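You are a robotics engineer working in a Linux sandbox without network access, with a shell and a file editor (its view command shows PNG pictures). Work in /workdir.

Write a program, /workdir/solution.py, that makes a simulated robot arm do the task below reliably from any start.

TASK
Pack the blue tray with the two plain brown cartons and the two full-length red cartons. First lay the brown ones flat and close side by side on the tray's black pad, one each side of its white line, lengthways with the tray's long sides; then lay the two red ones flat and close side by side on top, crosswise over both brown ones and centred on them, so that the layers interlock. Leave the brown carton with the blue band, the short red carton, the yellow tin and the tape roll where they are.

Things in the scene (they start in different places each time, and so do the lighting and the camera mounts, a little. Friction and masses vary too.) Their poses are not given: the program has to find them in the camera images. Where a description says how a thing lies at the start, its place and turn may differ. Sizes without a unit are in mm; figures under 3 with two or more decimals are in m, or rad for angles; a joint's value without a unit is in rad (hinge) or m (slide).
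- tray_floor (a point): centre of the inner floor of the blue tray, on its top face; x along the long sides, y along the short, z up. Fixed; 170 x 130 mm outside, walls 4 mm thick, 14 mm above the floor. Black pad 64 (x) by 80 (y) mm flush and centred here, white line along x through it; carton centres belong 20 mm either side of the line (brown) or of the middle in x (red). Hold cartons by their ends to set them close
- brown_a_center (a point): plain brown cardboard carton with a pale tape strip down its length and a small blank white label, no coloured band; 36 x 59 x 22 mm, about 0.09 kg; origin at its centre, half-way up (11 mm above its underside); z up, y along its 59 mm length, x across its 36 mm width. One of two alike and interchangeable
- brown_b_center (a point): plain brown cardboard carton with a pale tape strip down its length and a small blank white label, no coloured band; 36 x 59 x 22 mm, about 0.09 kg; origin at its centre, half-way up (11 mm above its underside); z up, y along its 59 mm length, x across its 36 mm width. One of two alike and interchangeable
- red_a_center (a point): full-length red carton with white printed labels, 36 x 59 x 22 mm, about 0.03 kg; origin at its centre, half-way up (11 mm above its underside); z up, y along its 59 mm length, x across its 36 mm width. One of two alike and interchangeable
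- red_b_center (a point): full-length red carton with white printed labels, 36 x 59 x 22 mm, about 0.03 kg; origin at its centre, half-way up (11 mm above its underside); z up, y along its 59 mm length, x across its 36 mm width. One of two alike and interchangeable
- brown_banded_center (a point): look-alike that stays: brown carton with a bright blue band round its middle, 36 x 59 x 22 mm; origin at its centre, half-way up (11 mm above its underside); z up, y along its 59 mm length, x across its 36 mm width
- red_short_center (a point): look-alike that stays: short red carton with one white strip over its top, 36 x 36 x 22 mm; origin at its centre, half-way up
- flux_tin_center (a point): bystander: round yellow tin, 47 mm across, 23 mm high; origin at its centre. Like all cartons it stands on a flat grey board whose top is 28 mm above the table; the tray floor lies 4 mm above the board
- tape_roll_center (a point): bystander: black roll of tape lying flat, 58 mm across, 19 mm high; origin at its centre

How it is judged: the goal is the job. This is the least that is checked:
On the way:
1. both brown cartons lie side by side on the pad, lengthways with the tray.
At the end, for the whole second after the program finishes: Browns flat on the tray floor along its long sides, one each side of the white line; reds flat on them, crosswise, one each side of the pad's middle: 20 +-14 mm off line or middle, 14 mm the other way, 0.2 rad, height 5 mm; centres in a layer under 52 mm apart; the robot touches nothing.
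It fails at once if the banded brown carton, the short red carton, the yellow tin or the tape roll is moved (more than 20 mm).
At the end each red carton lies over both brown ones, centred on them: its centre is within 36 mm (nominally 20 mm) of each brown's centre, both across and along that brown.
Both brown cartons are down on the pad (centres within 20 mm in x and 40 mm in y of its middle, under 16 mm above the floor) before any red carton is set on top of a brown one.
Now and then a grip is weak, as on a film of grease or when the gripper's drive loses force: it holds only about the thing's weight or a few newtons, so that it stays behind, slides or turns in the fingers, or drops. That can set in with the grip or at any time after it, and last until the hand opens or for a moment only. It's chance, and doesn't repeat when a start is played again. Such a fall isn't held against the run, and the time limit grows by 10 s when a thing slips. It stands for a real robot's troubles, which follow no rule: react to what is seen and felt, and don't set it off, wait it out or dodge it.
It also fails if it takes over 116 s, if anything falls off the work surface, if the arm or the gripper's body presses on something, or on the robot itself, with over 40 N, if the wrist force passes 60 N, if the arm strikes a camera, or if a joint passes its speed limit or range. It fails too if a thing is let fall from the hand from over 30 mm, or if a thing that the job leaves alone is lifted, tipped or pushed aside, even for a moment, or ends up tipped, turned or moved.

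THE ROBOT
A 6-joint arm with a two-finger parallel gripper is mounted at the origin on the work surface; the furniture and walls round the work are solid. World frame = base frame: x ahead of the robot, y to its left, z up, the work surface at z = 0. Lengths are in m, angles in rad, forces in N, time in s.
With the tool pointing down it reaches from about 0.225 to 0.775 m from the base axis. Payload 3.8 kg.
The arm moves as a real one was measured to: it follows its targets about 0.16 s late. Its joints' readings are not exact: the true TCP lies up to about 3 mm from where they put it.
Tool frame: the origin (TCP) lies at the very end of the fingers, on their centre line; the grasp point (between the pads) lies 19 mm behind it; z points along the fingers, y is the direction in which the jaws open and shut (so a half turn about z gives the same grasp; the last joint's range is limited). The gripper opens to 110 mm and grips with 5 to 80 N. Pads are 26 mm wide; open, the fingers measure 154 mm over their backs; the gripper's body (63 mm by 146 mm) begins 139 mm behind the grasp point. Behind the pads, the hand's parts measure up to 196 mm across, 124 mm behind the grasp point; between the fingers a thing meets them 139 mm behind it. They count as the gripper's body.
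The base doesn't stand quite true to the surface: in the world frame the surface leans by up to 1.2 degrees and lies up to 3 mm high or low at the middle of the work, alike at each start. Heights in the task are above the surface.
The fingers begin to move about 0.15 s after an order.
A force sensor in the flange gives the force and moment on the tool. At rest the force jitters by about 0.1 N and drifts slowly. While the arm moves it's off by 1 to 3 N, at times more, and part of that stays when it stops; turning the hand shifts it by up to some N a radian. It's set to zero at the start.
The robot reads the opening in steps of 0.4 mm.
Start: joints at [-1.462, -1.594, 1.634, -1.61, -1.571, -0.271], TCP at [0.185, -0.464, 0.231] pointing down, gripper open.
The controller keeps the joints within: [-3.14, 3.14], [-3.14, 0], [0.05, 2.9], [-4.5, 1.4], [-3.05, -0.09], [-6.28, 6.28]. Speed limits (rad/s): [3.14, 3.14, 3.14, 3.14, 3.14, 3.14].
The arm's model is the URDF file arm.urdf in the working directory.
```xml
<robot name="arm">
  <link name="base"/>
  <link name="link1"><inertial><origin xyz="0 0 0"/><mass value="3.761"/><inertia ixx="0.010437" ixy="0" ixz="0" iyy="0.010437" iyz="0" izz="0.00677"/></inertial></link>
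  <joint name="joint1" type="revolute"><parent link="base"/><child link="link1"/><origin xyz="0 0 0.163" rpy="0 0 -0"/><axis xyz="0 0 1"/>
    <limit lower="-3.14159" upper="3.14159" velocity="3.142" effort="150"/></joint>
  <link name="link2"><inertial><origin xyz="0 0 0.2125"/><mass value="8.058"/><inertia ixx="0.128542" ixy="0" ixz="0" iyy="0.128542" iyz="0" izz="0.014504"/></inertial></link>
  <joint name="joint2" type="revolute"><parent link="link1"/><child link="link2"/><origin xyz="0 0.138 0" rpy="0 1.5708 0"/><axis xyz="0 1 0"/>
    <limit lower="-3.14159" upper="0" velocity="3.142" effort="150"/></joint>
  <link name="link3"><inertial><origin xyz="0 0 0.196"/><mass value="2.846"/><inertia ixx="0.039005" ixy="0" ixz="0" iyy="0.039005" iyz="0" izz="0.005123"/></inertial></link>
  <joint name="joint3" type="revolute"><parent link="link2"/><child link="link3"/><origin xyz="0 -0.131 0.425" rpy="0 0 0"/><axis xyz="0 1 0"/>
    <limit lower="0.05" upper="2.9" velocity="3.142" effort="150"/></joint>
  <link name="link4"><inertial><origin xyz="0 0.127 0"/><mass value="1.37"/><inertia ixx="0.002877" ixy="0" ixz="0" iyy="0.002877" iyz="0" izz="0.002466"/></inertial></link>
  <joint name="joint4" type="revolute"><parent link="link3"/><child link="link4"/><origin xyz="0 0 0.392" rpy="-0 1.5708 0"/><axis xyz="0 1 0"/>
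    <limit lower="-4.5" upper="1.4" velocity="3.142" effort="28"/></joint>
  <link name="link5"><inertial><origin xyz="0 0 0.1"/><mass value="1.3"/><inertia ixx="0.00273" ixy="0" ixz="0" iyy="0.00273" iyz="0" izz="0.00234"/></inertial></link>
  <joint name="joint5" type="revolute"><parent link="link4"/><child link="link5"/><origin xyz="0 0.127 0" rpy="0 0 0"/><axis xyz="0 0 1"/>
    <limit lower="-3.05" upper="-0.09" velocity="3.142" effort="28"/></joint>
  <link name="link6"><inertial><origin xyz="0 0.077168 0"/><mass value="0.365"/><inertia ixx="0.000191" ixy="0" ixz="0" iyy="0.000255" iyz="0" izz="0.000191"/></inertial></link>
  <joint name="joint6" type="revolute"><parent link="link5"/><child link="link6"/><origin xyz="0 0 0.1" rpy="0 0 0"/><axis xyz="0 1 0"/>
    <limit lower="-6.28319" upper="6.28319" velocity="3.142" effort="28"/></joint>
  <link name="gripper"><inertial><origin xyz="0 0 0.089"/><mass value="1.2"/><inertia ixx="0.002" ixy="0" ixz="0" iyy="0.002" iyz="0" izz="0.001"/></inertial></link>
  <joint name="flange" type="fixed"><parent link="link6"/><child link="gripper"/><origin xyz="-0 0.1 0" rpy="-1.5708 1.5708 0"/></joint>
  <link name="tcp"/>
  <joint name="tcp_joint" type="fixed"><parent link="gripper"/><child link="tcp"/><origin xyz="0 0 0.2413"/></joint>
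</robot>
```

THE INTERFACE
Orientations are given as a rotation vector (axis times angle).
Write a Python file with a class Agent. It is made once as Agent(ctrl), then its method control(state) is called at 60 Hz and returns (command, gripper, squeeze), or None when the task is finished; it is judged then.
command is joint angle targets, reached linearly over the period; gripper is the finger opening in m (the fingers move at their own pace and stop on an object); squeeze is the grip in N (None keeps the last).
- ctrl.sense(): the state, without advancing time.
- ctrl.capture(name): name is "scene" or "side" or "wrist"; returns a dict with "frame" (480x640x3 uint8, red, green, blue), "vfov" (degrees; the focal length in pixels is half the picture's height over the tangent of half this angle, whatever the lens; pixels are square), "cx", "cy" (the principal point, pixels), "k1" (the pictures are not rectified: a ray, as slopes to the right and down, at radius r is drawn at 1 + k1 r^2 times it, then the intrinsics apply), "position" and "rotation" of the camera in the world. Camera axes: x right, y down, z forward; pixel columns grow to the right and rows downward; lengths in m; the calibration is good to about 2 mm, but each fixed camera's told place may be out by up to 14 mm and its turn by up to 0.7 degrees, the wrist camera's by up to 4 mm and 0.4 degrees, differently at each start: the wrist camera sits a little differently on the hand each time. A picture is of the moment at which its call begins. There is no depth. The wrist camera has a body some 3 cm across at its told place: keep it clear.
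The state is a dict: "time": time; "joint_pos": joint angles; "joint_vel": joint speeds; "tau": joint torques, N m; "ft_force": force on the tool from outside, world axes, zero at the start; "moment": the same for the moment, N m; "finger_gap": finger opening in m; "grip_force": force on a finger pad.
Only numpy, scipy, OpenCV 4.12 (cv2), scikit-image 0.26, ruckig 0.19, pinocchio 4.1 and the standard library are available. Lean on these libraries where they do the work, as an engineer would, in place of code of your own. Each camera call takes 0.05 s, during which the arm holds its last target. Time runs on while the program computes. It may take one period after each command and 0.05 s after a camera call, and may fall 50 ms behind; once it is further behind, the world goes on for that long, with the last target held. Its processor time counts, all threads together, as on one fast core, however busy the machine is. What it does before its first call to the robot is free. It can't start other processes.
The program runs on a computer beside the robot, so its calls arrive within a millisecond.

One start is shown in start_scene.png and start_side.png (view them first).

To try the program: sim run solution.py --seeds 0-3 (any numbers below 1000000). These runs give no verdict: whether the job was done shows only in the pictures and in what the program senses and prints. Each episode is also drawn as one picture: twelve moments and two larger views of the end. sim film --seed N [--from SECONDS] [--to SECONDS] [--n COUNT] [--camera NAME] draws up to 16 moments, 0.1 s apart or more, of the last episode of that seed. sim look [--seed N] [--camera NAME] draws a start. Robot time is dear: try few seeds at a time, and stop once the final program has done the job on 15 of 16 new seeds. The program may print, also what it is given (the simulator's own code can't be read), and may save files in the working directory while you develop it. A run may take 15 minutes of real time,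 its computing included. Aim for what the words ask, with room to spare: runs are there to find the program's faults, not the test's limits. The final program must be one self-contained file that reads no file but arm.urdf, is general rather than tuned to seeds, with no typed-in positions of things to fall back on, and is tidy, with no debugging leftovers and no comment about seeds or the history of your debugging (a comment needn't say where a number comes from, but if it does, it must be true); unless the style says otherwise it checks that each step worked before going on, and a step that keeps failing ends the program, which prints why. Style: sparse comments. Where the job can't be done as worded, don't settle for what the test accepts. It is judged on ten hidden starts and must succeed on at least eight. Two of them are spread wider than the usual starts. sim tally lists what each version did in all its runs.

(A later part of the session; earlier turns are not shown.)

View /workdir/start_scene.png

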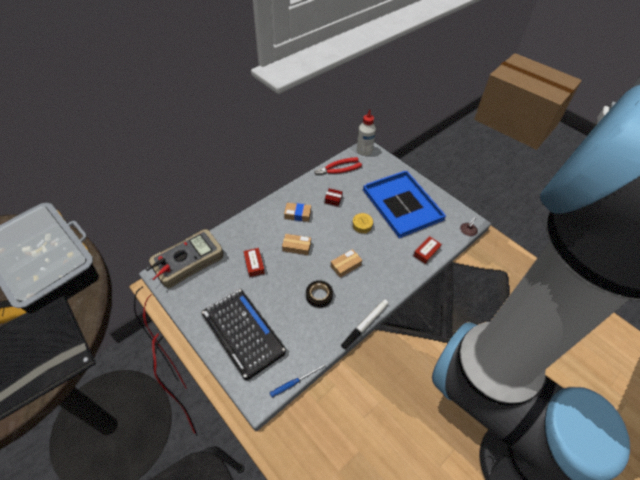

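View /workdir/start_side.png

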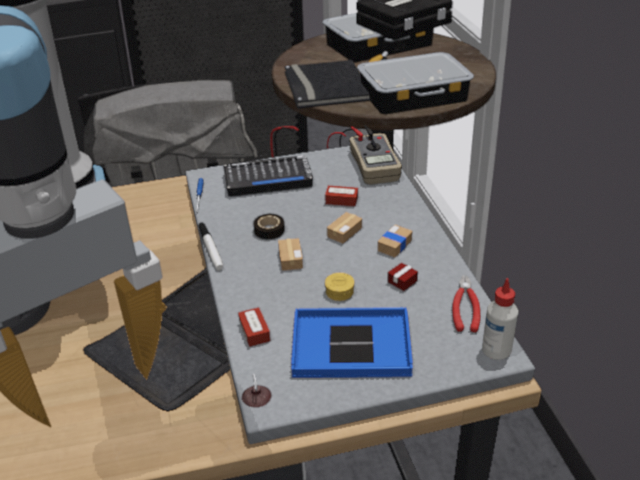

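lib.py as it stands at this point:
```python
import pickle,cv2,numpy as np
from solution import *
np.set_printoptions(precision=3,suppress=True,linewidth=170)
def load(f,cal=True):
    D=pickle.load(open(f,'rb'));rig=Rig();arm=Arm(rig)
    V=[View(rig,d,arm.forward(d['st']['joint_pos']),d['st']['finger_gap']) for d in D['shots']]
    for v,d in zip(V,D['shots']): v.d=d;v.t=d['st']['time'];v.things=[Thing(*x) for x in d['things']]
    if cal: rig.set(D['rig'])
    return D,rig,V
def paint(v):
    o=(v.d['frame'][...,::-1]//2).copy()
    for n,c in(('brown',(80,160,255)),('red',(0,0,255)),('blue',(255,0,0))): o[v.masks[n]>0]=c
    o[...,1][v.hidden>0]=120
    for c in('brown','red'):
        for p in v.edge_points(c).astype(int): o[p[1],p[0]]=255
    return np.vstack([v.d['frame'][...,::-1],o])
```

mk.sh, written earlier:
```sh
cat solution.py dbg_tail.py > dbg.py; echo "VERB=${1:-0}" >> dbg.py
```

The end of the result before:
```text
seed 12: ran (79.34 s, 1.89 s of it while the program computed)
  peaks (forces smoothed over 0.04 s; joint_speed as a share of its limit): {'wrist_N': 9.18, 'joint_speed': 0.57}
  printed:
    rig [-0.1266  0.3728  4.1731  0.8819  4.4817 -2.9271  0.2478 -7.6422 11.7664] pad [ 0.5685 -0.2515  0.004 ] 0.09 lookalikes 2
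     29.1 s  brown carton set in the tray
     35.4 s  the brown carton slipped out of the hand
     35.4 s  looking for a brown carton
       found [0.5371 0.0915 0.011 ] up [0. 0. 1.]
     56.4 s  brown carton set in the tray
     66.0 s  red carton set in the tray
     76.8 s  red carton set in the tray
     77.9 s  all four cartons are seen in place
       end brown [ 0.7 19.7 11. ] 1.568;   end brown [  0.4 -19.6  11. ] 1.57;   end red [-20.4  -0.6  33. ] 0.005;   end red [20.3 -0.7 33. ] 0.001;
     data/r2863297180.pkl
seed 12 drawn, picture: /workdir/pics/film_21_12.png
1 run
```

```bash
cd /workdir; cp dbg.py inj.py; cat >> inj.py <<'E'
_A2=Agent
class Agent(_A2):
    k=0; fake=False
    def carry(s,c,g,r):
        s.k+=1; s.fake=s.k in(1,4)
        x=yield from super().carry(c,g,r); s.fake=False; return x
    def control(s,st):
        return super().control(dict(st,grip_force=2.) if s.fake else st)
E
sim run inj.py --seeds 13
```

```text
seed 13: ran (79.41 s, 1.07 s of it while the program computed)
  peaks (forces smoothed over 0.04 s; joint_speed as a share of its limit): {'wrist_N': 9.76, 'joint_speed': 0.7}
  printed:
    rig [-1.5188 -1.4364  3.2973 -3.4087 -2.4001 -3.5267 -0.4167 -6.9001 13.5392] pad [0.5082 0.198  0.004 ] 0.41 lookalikes 2
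     16.5 s  the grip has gone weak, so the carton is put back
     19.8 s  looking for a brown carton
       found [ 0.6726 -0.0302  0.011 ] up [0. 0. 1.]
     32.5 s  brown carton set in the tray
     43.9 s  brown carton set in the tray
     50.0 s  the grip has gone weak, so the carton is put back
     53.4 s  looking for a red carton
       found [ 0.6    -0.1333  0.011 ] up [0. 0. 1.]
     65.7 s  red carton set in the tray
     76.8 s  red carton set in the tray
     77.9 s  all four cartons are seen in place
       end brown [ 1.  18.7 11. ] 1.554;   end brown [  0.6 -19.6  11. ] 1.548;   end red [20.  -1.1 33. ] 0.001;   end red [-20.   -1.1  33. ] 0.004;
     data/r2943420708.pkl
seed 13 drawn, picture: /workdir/pics/film_22_13.png
1 run
```

```bash
cd /workdir; md5sum solution.py; sim run solution.py --seeds 100-103; cat > ends.py <<'E'
import sys,glob,cv2,numpy as np
T=[]
for s in sys.argv[1:]:
    f=max(glob.glob(f'pics/film_*_{s}.png'),key=lambda x:int(x.split('_')[1]));im=cv2.imread(f)
    a=cv2.resize(im[40:225,50:270],(535,450),interpolation=cv2.INTER_CUBIC);b=cv2.resize(im[490:675,950:1170],(535,450),interpolation=cv2.INTER_CUBIC)
    r=np.hstack([a,b,im[675:1125,130:470],im[675:1125,740:1110]]);cv2.putText(r,s,(5,30),0,1,(0,255,0),2);T.append(r)
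cv2.imwrite('m.png',np.vstack(T))
E
python3 ends.py 100 101 102 103
```

View /workdir/m.png

```text
74d385c0156e511a3fec9d2b2f17010b  solution.py
seed 100: ran (57.26 s, 0.82 s of it while the program computed)
  peaks (forces smoothed over 0.04 s; joint_speed as a share of its limit): {'wrist_N': 9.06, 'joint_speed': 0.63}
  printed:
     20.1 s  brown carton set in the tray
     32.2 s  brown carton set in the tray
     42.7 s  red carton set in the tray
     54.8 s  red carton set in the tray
     55.9 s  all four cartons are seen in place
seed 101: ran (57.32 s, 0.92 s of it while the program computed)
  peaks (forces smoothed over 0.04 s; joint_speed as a share of its limit): {'wrist_N': 9.48, 'joint_speed': 0.63}
  printed:
     20.7 s  brown carton set in the tray
     32.4 s  brown carton set in the tray
     43.1 s  red carton set in the tray
     54.8 s  red carton set in the tray
     56.0 s  all four cartons are seen in place
seed 102: ran (56.19 s, 0.81 s of it while the program computed)
  peaks (forces smoothed over 0.04 s; joint_speed as a share of its limit): {'wrist_N': 9.57, 'joint_speed': 0.64}
  printed:
     20.5 s  brown carton set in the tray
     31.8 s  brown carton set in the tray
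     42.2 s  red carton set in the tray
     53.7 s  red carton set in the tray
     54.8 s  all four cartons are seen in place
seed 103: ran (55.39 s, 0.92 s of it while the program computed)
  peaks (forces smoothed over 0.04 s; joint_speed as a share of its limit): {'wrist_N': 9.1, 'joint_speed': 0.65}
  printed:
     21.2 s  brown carton set in the tray
     31.4 s  brown carton set in the tray
     42.2 s  red carton set in the tray
     52.9 s  red carton set in the tray
     54.0 s  all four cartons are seen in place
seed 100 drawn, picture: /workdir/pics/film_26_100.png
seed 101 drawn, picture: /workdir/pics/film_26_101.png
seed 102 drawn, picture: /workdir/pics/film_26_102.png
seed 103 drawn, picture: /workdir/pics/film_26_103.png
4 run
```

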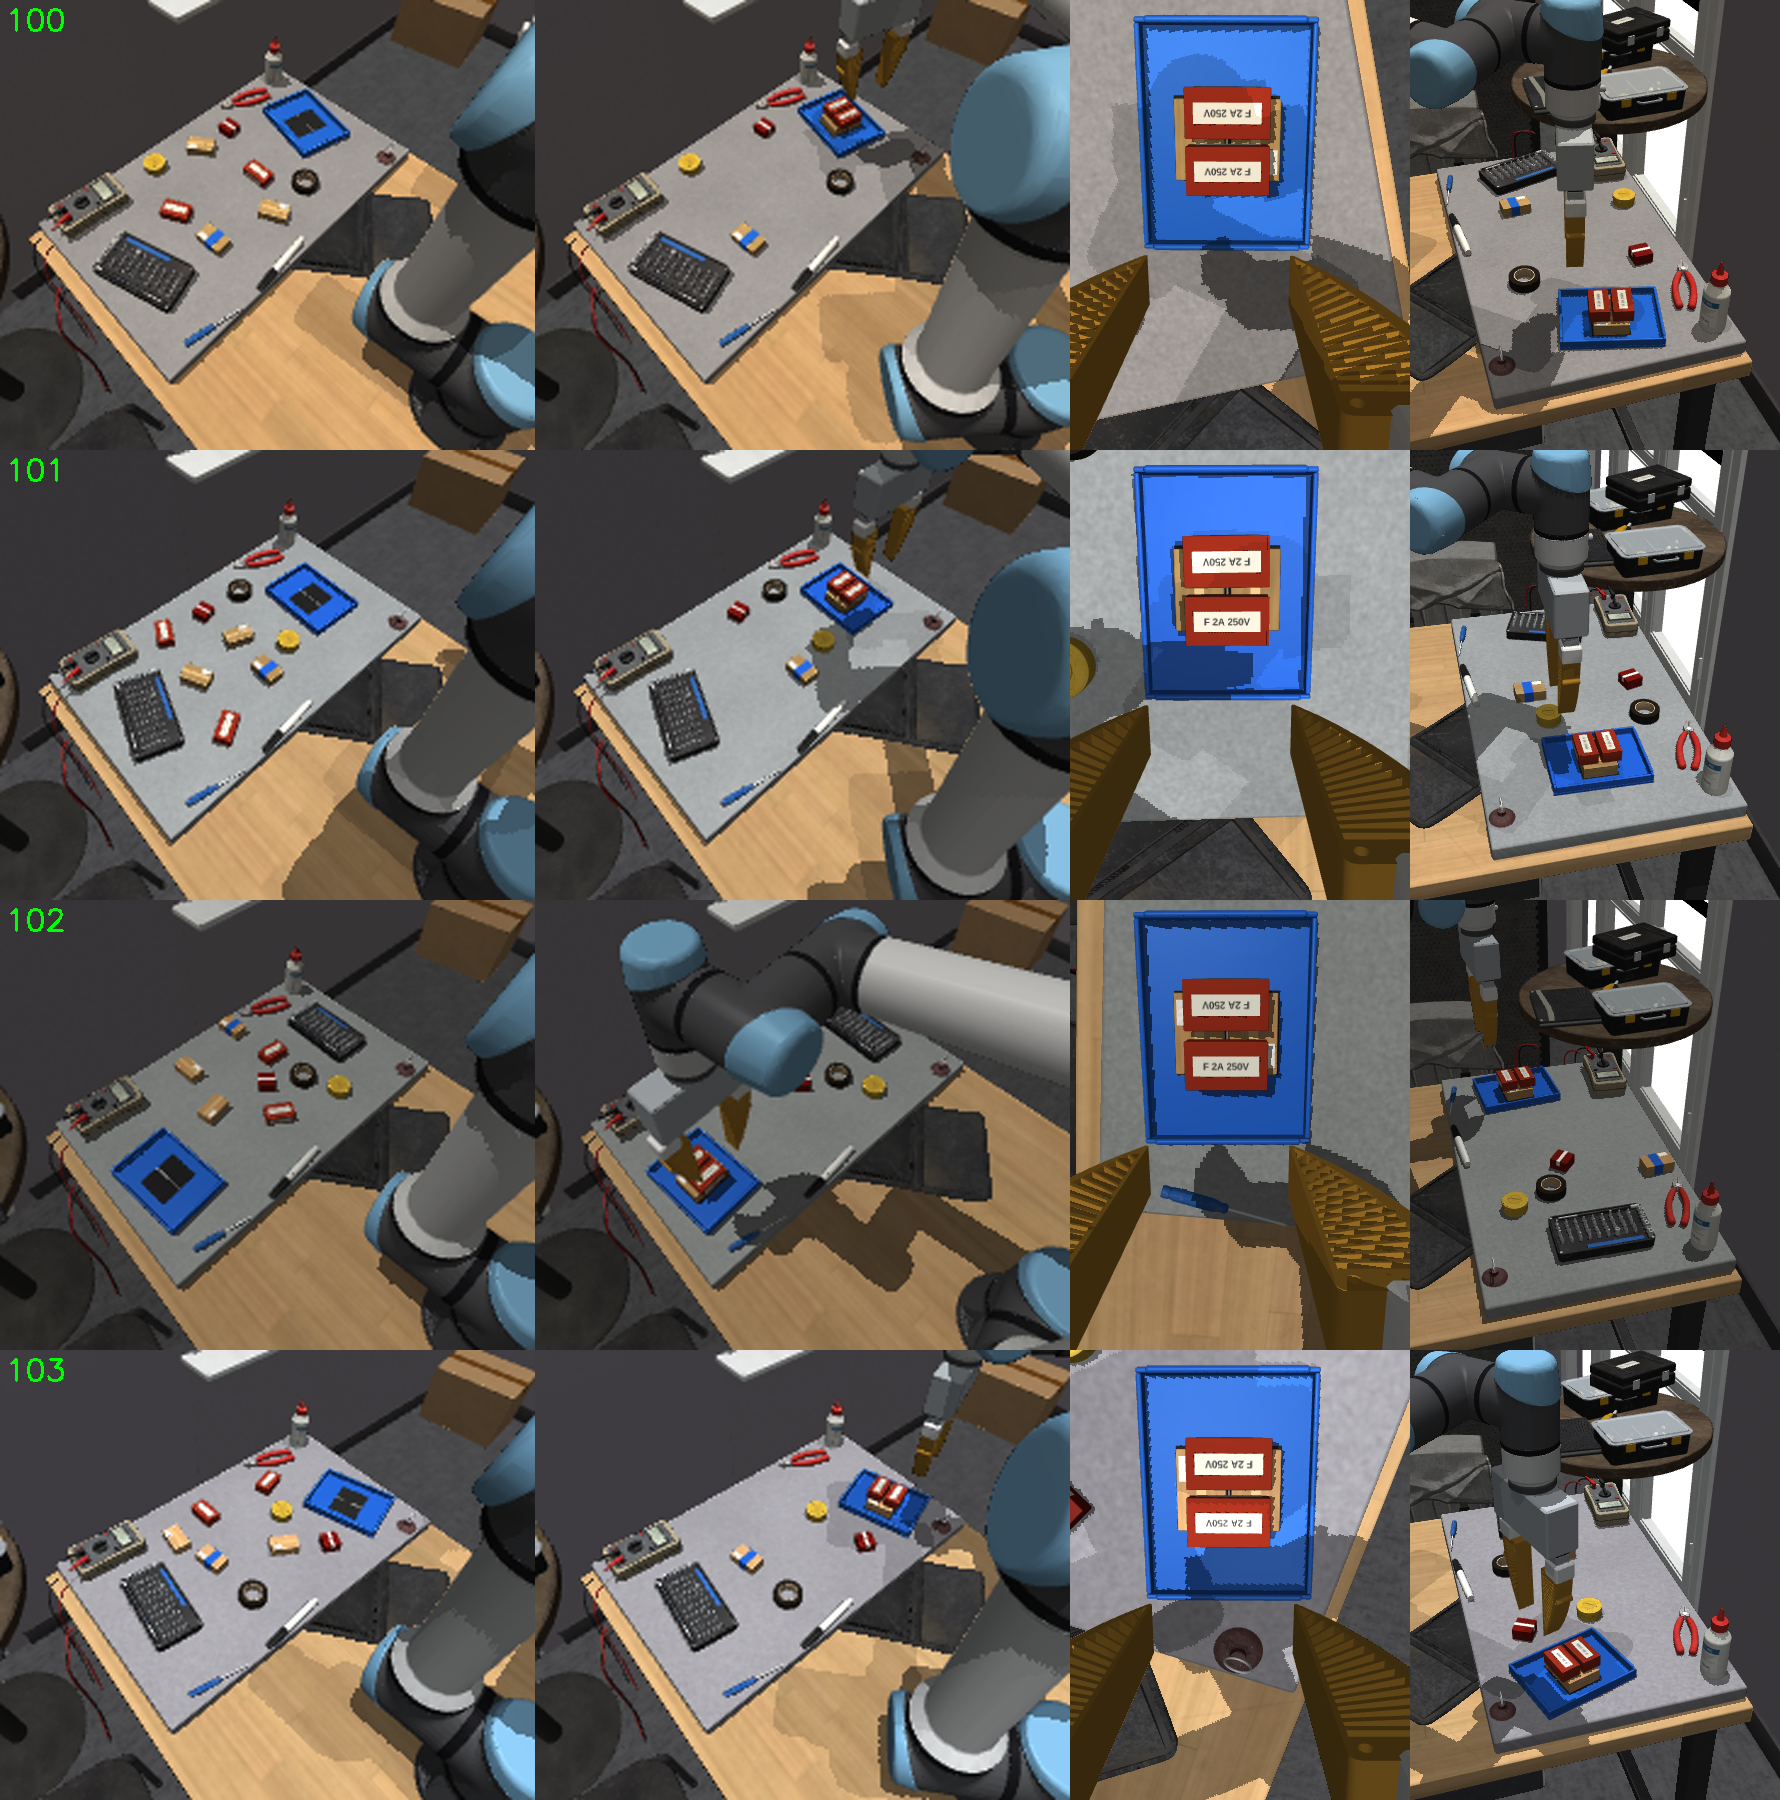

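```bash
cd /workdir; sim run solution.py --seeds 104-107; python3 ends.py 104 105 106 107
```

View /workdir/m.png

```text
seed 104: ran (57.28 s, 0.97 s of it while the program computed)
  peaks (forces smoothed over 0.04 s; joint_speed as a share of its limit): {'wrist_N': 7.89, 'joint_speed': 0.61}
  printed:
     21.4 s  brown carton set in the tray
     33.3 s  brown carton set in the tray
     43.8 s  red carton set in the tray
     54.8 s  red carton set in the tray
     55.9 s  all four cartons are seen in place
seed 105: ran (54.84 s, 0.94 s of it while the program computed)
  peaks (forces smoothed over 0.04 s; joint_speed as a share of its limit): {'wrist_N': 9.07, 'joint_speed': 0.65}
  printed:
     19.3 s  brown carton set in the tray
     30.7 s  brown carton set in the tray
     41.6 s  red carton set in the tray
     52.3 s  red carton set in the tray
     53.5 s  all four cartons are seen in place
seed 106: ran (65.92 s, 1.02 s of it while the program computed)
  peaks (forces smoothed over 0.04 s; joint_speed as a share of its limit): {'wrist_N': 13.53, 'joint_speed': 0.71}
  printed:
     18.5 s  the brown carton slipped out of the hand
     18.5 s  looking for a brown carton
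     31.3 s  brown carton set in the tray
     42.4 s  brown carton set in the tray
     52.7 s  red carton set in the tray
     63.5 s  red carton set in the tray
     64.6 s  all four cartons are seen in place
seed 107: ran (56.7 s, 0.92 s of it while the program computed)
  peaks (forces smoothed over 0.04 s; joint_speed as a share of its limit): {'wrist_N': 8.67, 'joint_speed': 0.57}
  printed:
     21.1 s  brown carton set in the tray
     32.8 s  brown carton set in the tray
     43.7 s  red carton set in the tray
     54.2 s  red carton set in the tray
     55.4 s  all four cartons are seen in place
seed 104 drawn, picture: /workdir/pics/film_30_104.png
seed 105 drawn, picture: /workdir/pics/film_30_105.png
seed 106 drawn, picture: /workdir/pics/film_30_106.png
seed 107 drawn, picture: /workdir/pics/film_30_107.png
4 run
```

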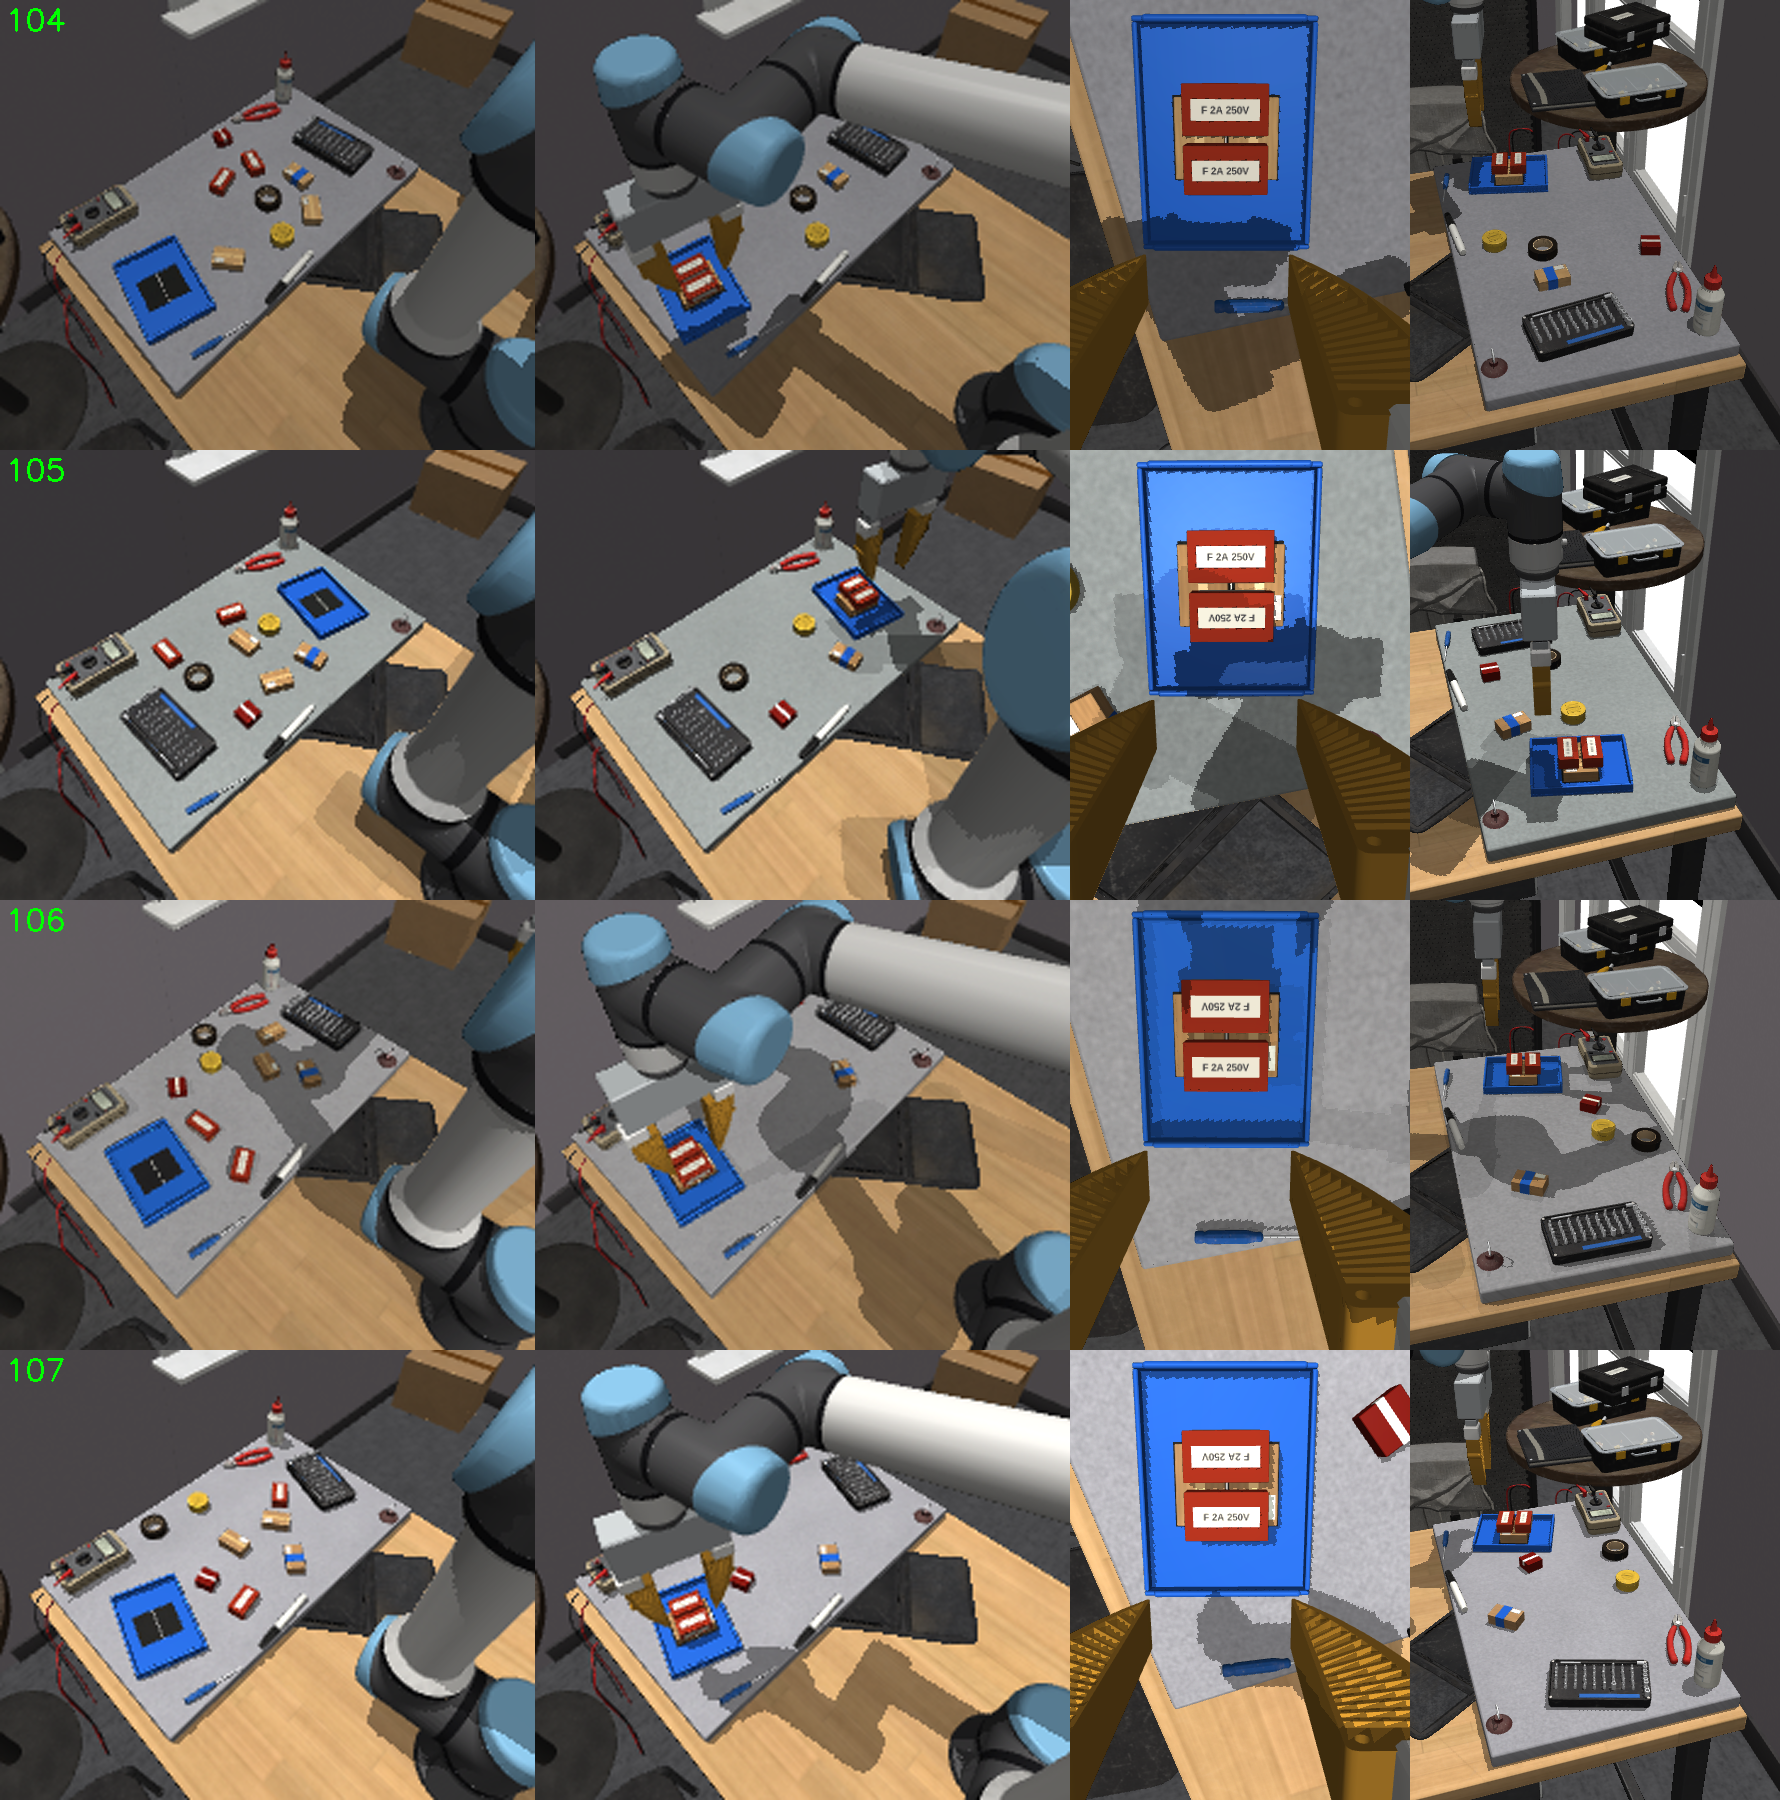

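```bash
cd /workdir; sim film --seed 106 --from 15.5 --to 30 --n 16 --camera side | tee f.txt; cp $(grep -o '/workdir/pics/[^ ]*png' f.txt) f.png; sim run solution.py --seeds 108-111; python3 ends.py 108 109 110 111
```

View /workdir/f.png

View /workdir/m.png

```text
picture: /workdir/pics/part_0_106.png
seed 108: ran (58.63 s, 1.97 s of it while the program computed)
  peaks (forces smoothed over 0.04 s; joint_speed as a share of its limit): {'wrist_N': 12.86, 'joint_speed': 0.61}
  printed:
     20.9 s  brown carton set in the tray
     31.1 s  brown carton set in the tray
     40.8 s  red carton set in the tray
     52.5 s  red carton set in the tray
     53.4 s  looking for a red carton
     56.1 s  all four cartons are seen in place
seed 109: ran (55.09 s, 0.81 s of it while the program computed)
  peaks (forces smoothed over 0.04 s; joint_speed as a share of its limit): {'wrist_N': 9.66, 'joint_speed': 0.68}
  printed:
     20.5 s  brown carton set in the tray
     32.0 s  brown carton set in the tray
     41.3 s  red carton set in the tray
     52.6 s  red carton set in the tray
     53.7 s  all four cartons are seen in place
seed 110: ran (56.15 s, 0.82 s of it while the program computed)
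  peaks (forces smoothed over 0.04 s; joint_speed as a share of its limit): {'wrist_N': 9.46, 'joint_speed': 0.55}
  printed:
     22.3 s  brown carton set in the tray
     32.5 s  brown carton set in the tray
     42.8 s  red carton set in the tray
     53.7 s  red carton set in the tray
     54.8 s  all four cartons are seen in place
seed 111: ran (56.11 s, 0.84 s of it while the program computed)
  peaks (forces smoothed over 0.04 s; joint_speed as a share of its limit): {'wrist_N': 9.78, 'joint_speed': 0.73}
  printed:
     21.2 s  brown carton set in the tray
     31.7 s  brown carton set in the tray
     41.9 s  red carton set in the tray
     53.7 s  red carton set in the tray
     54.8 s  all four cartons are seen in place
seed 108 drawn, picture: /workdir/pics/film_34_108.png
seed 109 drawn, picture: /workdir/pics/film_34_109.png
seed 110 drawn, picture: /workdir/pics/film_34_110.png
seed 111 drawn, picture: /workdir/pics/film_34_111.png
4 run
```

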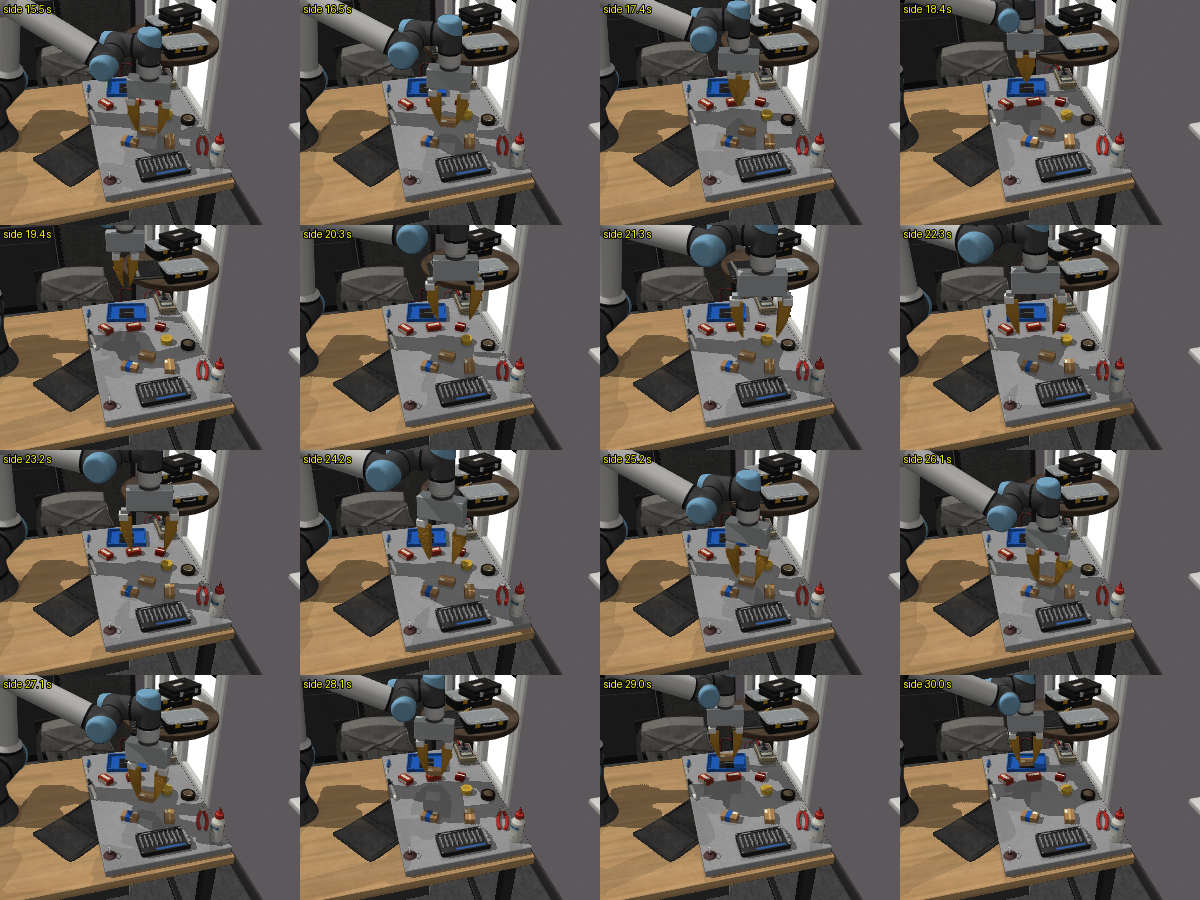

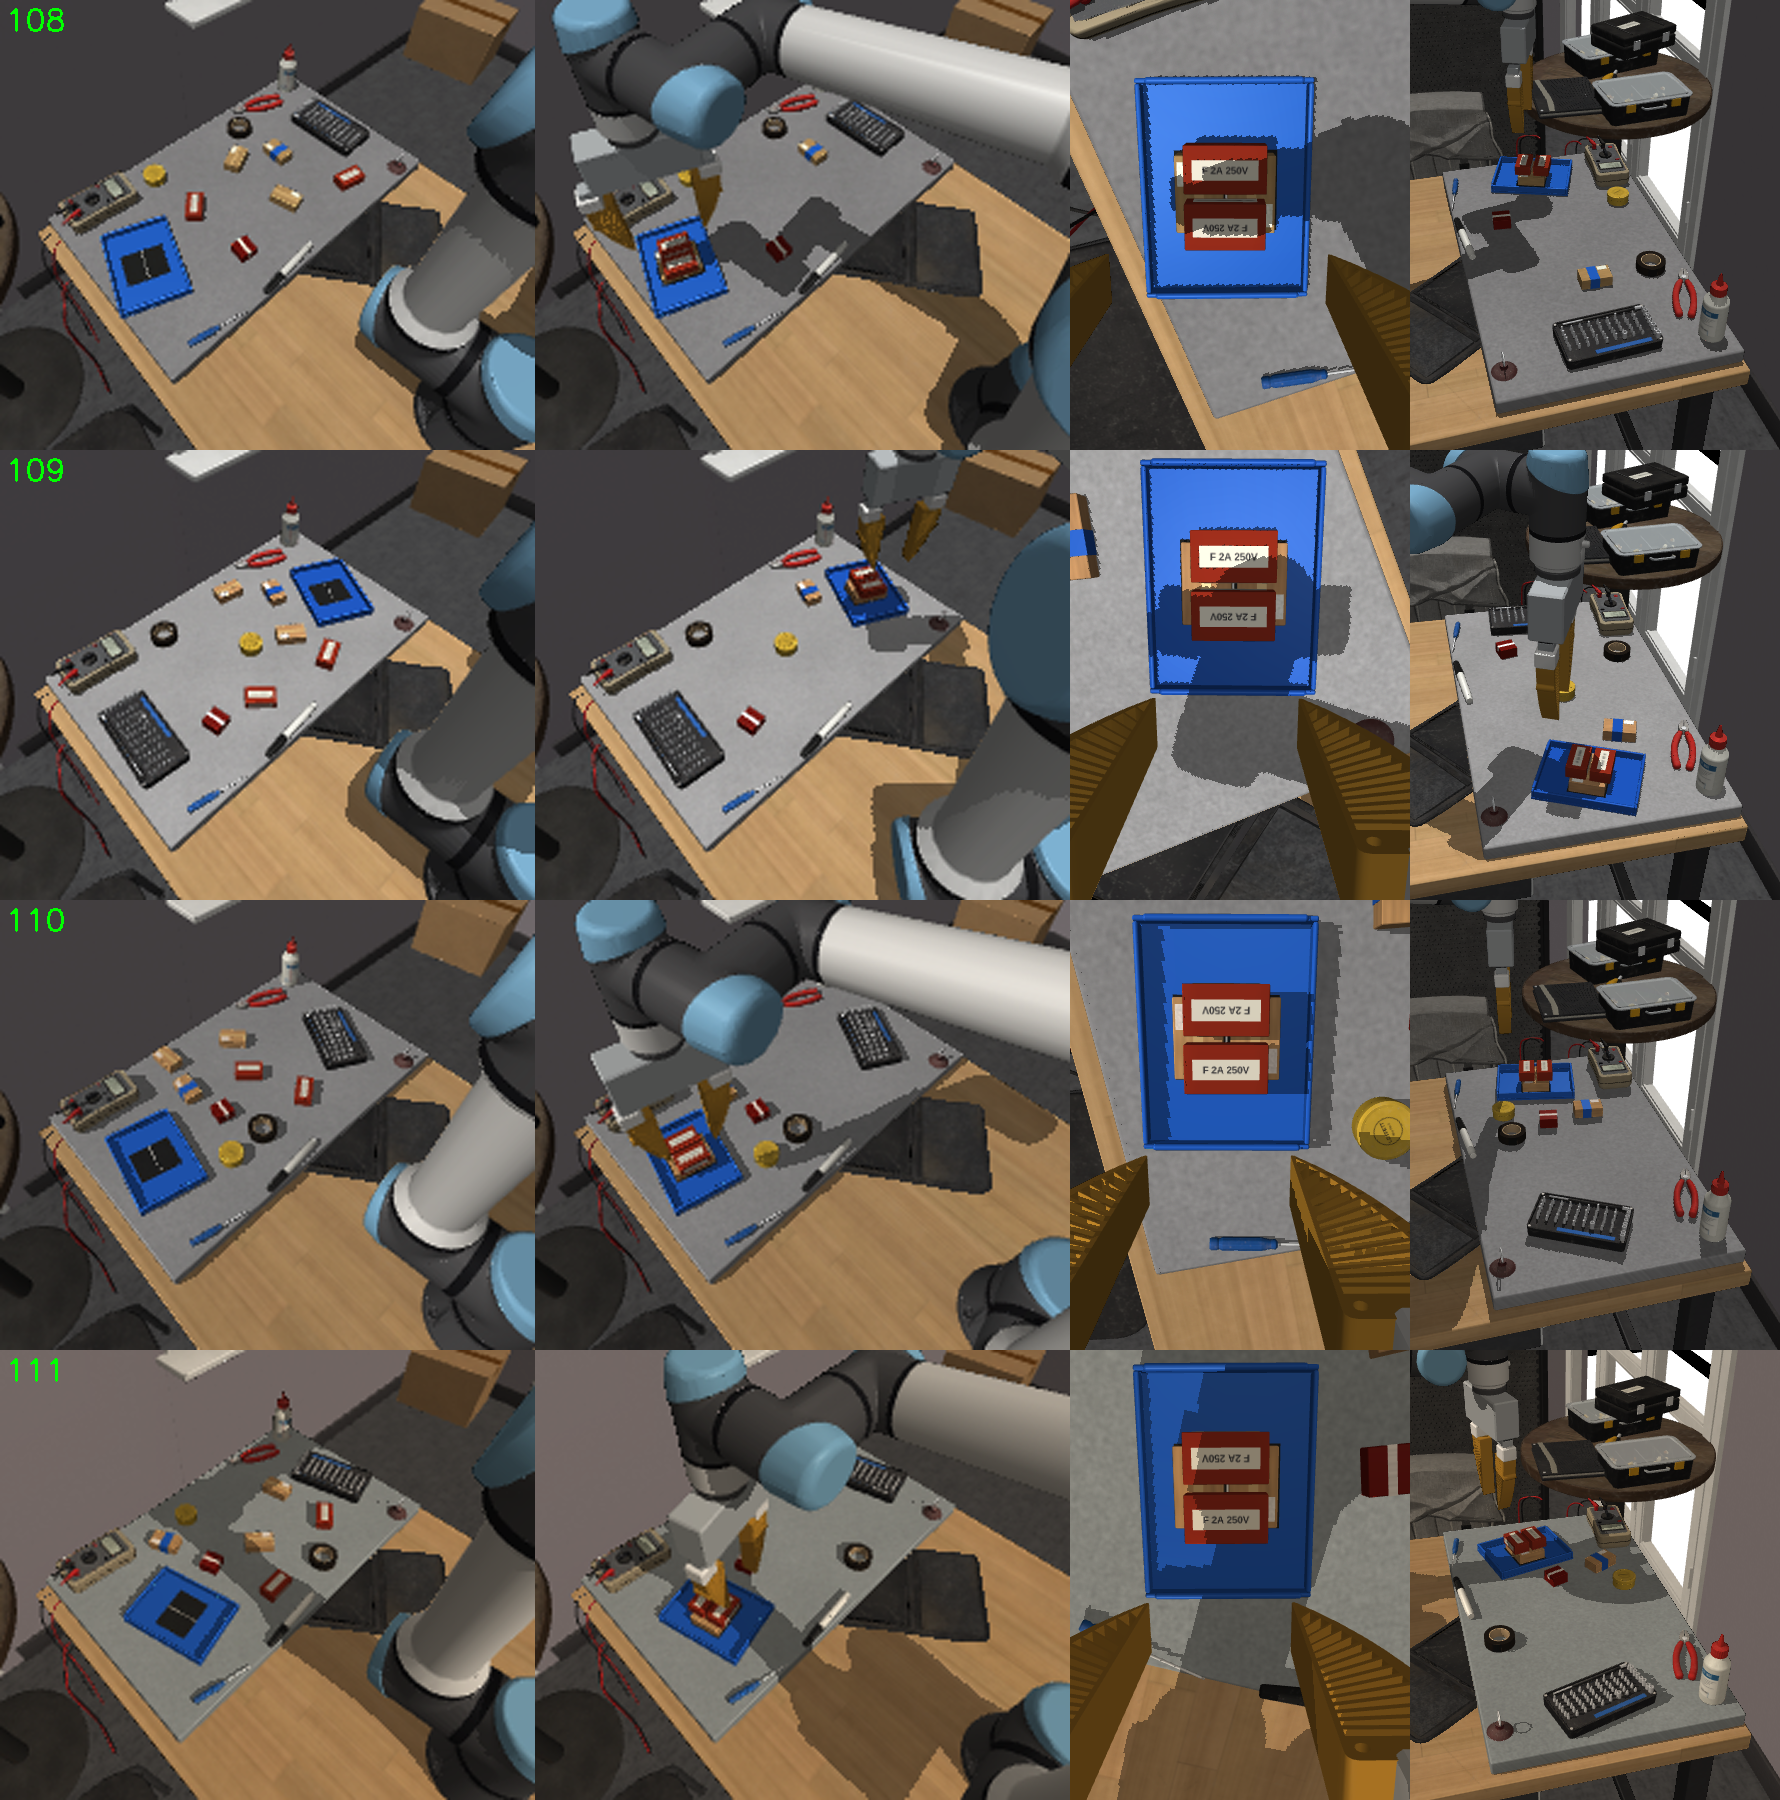

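```bash
cd /workdir; sh mk.sh 1; sim run dbg.py --seeds 108 | tee f.txt | tail -22; f=$(grep -o 'data/r[0-9]*.pkl' f.txt); python3 - $f <<'E'
from lib import *
import sys
D,rig,V=load(sys.argv[1]);T=[]
for v in V[-4:]:
    m=(v.project(D['pad'][None,:3,3]+[0,0,.03])[0]-80).astype(int).clip(0,[480,320]);P=paint(v)
    T.append(cv2.resize(np.vstack([P[o+m[1]:o+m[1]+160,m[0]:m[0]+160] for o in(0,480)]),None,fx=3,fy=3,interpolation=0))
cv2.imwrite('m.png',np.hstack(T))
E
```

View /workdir/m.png

```text
       confirm brown True [0.99 0.98 1.  ] moved [0.  0.1 0. ] in pad [  0.8 -19.6  11. ] -1.569
       confirm brown True [0.99 0.98 1.  ] moved [ 0.6 -1.   0. ] in pad [ 1.  19.3 11. ] -1.556
       confirm red True [1.   0.97 1.  ] moved [0.6 0.1 0. ] in pad [  88.7 -127.1    7. ] 1.203
       pick [0.5828 0.0736 0.011 ] open 0.071 tipz 0.005 clear 0.02 packs True gap 0.056979999999999996
     41.2 s  red carton set in the tray
       confirm red True [1.   0.99 1.  ] moved [ 0.7 -0.8  0. ] in pad [21.8 -0.6 33. ] 0.0
       confirm brown True [0.86 0.9  1.  ] moved [-0.3  0.1  0. ] in pad [  0.5 -19.6  11. ] -1.553
       confirm brown True [0.8  0.81 0.97] moved [-0.4  0.4  0. ] in pad [ 0.4 19.6 11. ] -1.567
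       confirm red True [1.   0.96 1.  ] moved [-0.9  0.1  0. ] in pad [  38.2 -459.9    7. ] 0.146
       pick [ 0.4184 -0.2203  0.011 ] open 0.071 tipz 0.005 clear 0.02 packs True gap 0.056595
     52.8 s  red carton set in the tray
       confirm red False [0.67 0.16 0.6 ] moved [-8.5  3.   0. ] in pad [-28.6  -0.2  33. ] 0.002
     53.7 s  looking for a red carton
       confirm brown False [0.7  0.54 0.98] moved [0.4 0.5 0. ] in pad [  0.6 -19.   11. ] -1.564
       confirm brown True [0.84 0.58 0.96] moved [-0.3  0.2  0. ] in pad [ 0.  19.6 11. ] -1.568
       confirm red False [0.87 0.82 1.  ] moved [ 0.4 -0.2  0. ] in pad [22.3 -0.6 33. ] -0.007
       found [0.5263 0.2303 0.037 ] up [0. 0. 1.]
     56.5 s  all four cartons are seen in place
       end brown [  0.5 -19.6  11. ] -1.553;   end brown [ 0.  19.6 11. ] -1.568;   end red [-19.2  -0.2  33. ] 0.003;   end red [22.3 -0.7 33. ] -0.007;
     data/r3220906679.pkl
seed 108 drawn, picture: /workdir/pics/film_35_108.png
1 run
```

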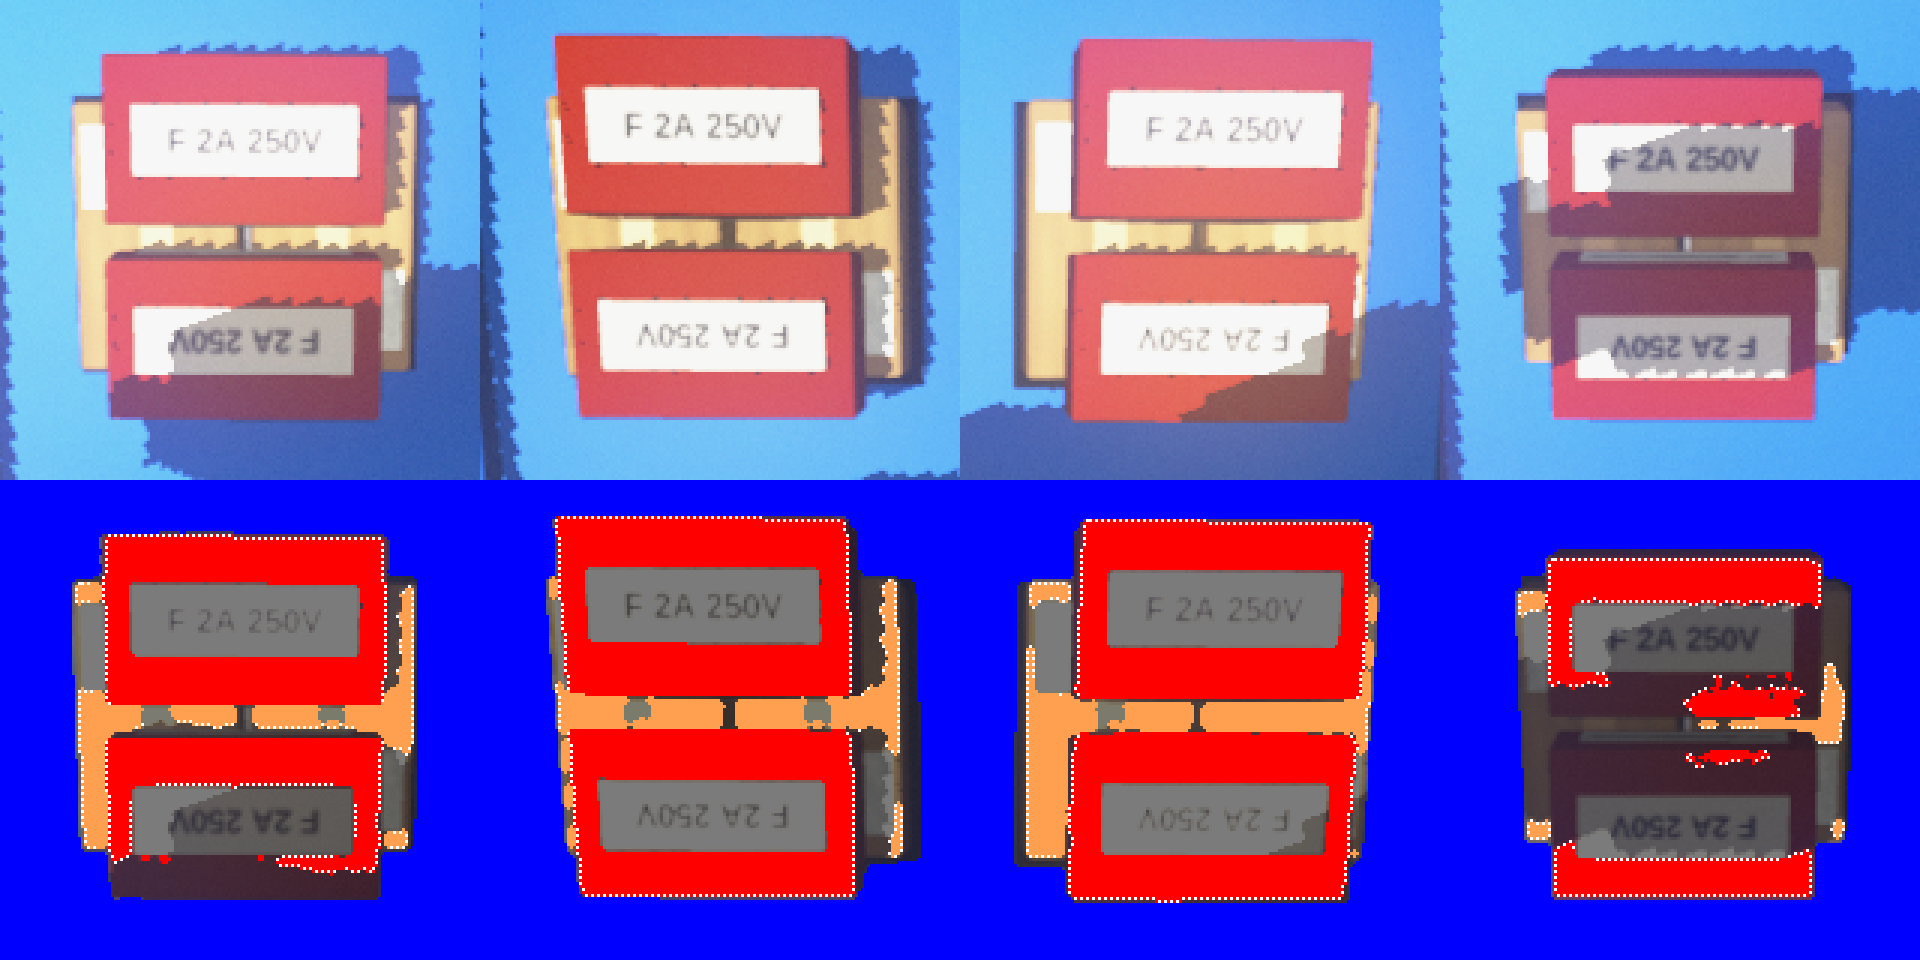

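```bash
cd /workdir; python3 - <<'E'
from lib import *
for f in('r3220906679','r1659055722','r1938363327','r1435965190'):
    D,rig,V=load(f'data/{f}.pkl');pad=Thing('pad',PAD,D['pad']);print(f)
    vs=[v for v in V if v.gap>.06 and v.shows(pad)][-12:]
    X={};Y=[]
    for v in vs:
        m=cv2.erode(v.silhouette(pad),disc(7))>0
        for t in v.things[:4]: m&=cv2.dilate(v.silhouette(t),disc(9))==0
        m&=cv2.dilate(v.silhouette(Thing('',np.array([.064,.004,0]),D['pad'])),disc(5))==0
        if m.sum()<200: continue
        F=v.d['frame'].astype(np.float32)/255
        Y.append((F[...,2]-F[...,0])[m][::5])
        for thr in(0,.6,.8,.9):
            for s in(10,20,40):
                b=cv2.GaussianBlur(np.maximum(F-thr,0),(0,0),s);X.setdefault((thr,s),[]).append((b[...,2]-b[...,0])[m][::5])
    y=np.concatenate(Y);r=[]
    for k,x in X.items():
        x=np.concatenate(x);a=x@y/(x@x);r.append((round(float((y-a*x).std()),4),k,round(float(a),2)))
    print(' pad B-R',y.mean().round(3),y.std().round(3),sorted(r)[:3])
    if f=='r3220906679':
        v=V[-1];m=(v.project(D['pad'][None,:3,3]+[0,0,.03])[0]-80).astype(int)
        for n,(x,y) in dict(brownL=(1535,260),brownR=(1835,160),gap=(1620,243),red=(1620,285),red2=(1570,220)).items():
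            p=v.picture[m[1]+y//3,m[0]+(x-1440)//3];print('  ',n,p,cv2.cvtColor(p[None,None],cv2.COLOR_RGB2HSV)[0,0])
E
```

```text
r3220906679
 pad B-R 0.163 0.052 [(0.0441, (0, 40), 0.49), (0.0462, (0, 10), 0.72), (0.0463, (0, 20), 0.57)]
   brownL [0.731 0.621 0.614] [3.644 0.159 0.731]
   brownR [0.668 0.549 0.51 ] [14.748  0.238  0.668]
   gap [0.712 0.592 0.552] [15.024  0.224  0.712]
   red [0.62  0.364 0.486] [331.504   0.413   0.62 ]
   red2 [0.625 0.379 0.533] [322.325   0.394   0.625]
r1659055722
 pad B-R 0.115 0.054 [(0.0254, (0.8, 40), 2.07), (0.0268, (0.9, 40), 5.74), (0.0269, (0.6, 40), 0.89)]
r1938363327
 pad B-R 0.045 0.089 [(0.0595, (0, 10), 0.52), (0.0685, (0, 20), 0.35), (0.0686, (0.6, 10), 1.26)]
r1435965190
 pad B-R 0.001 0.008 [(0.0075, (0, 40), 0.0), (0.0076, (0, 10), 0.0), (0.0076, (0, 20), 0.0)]
```

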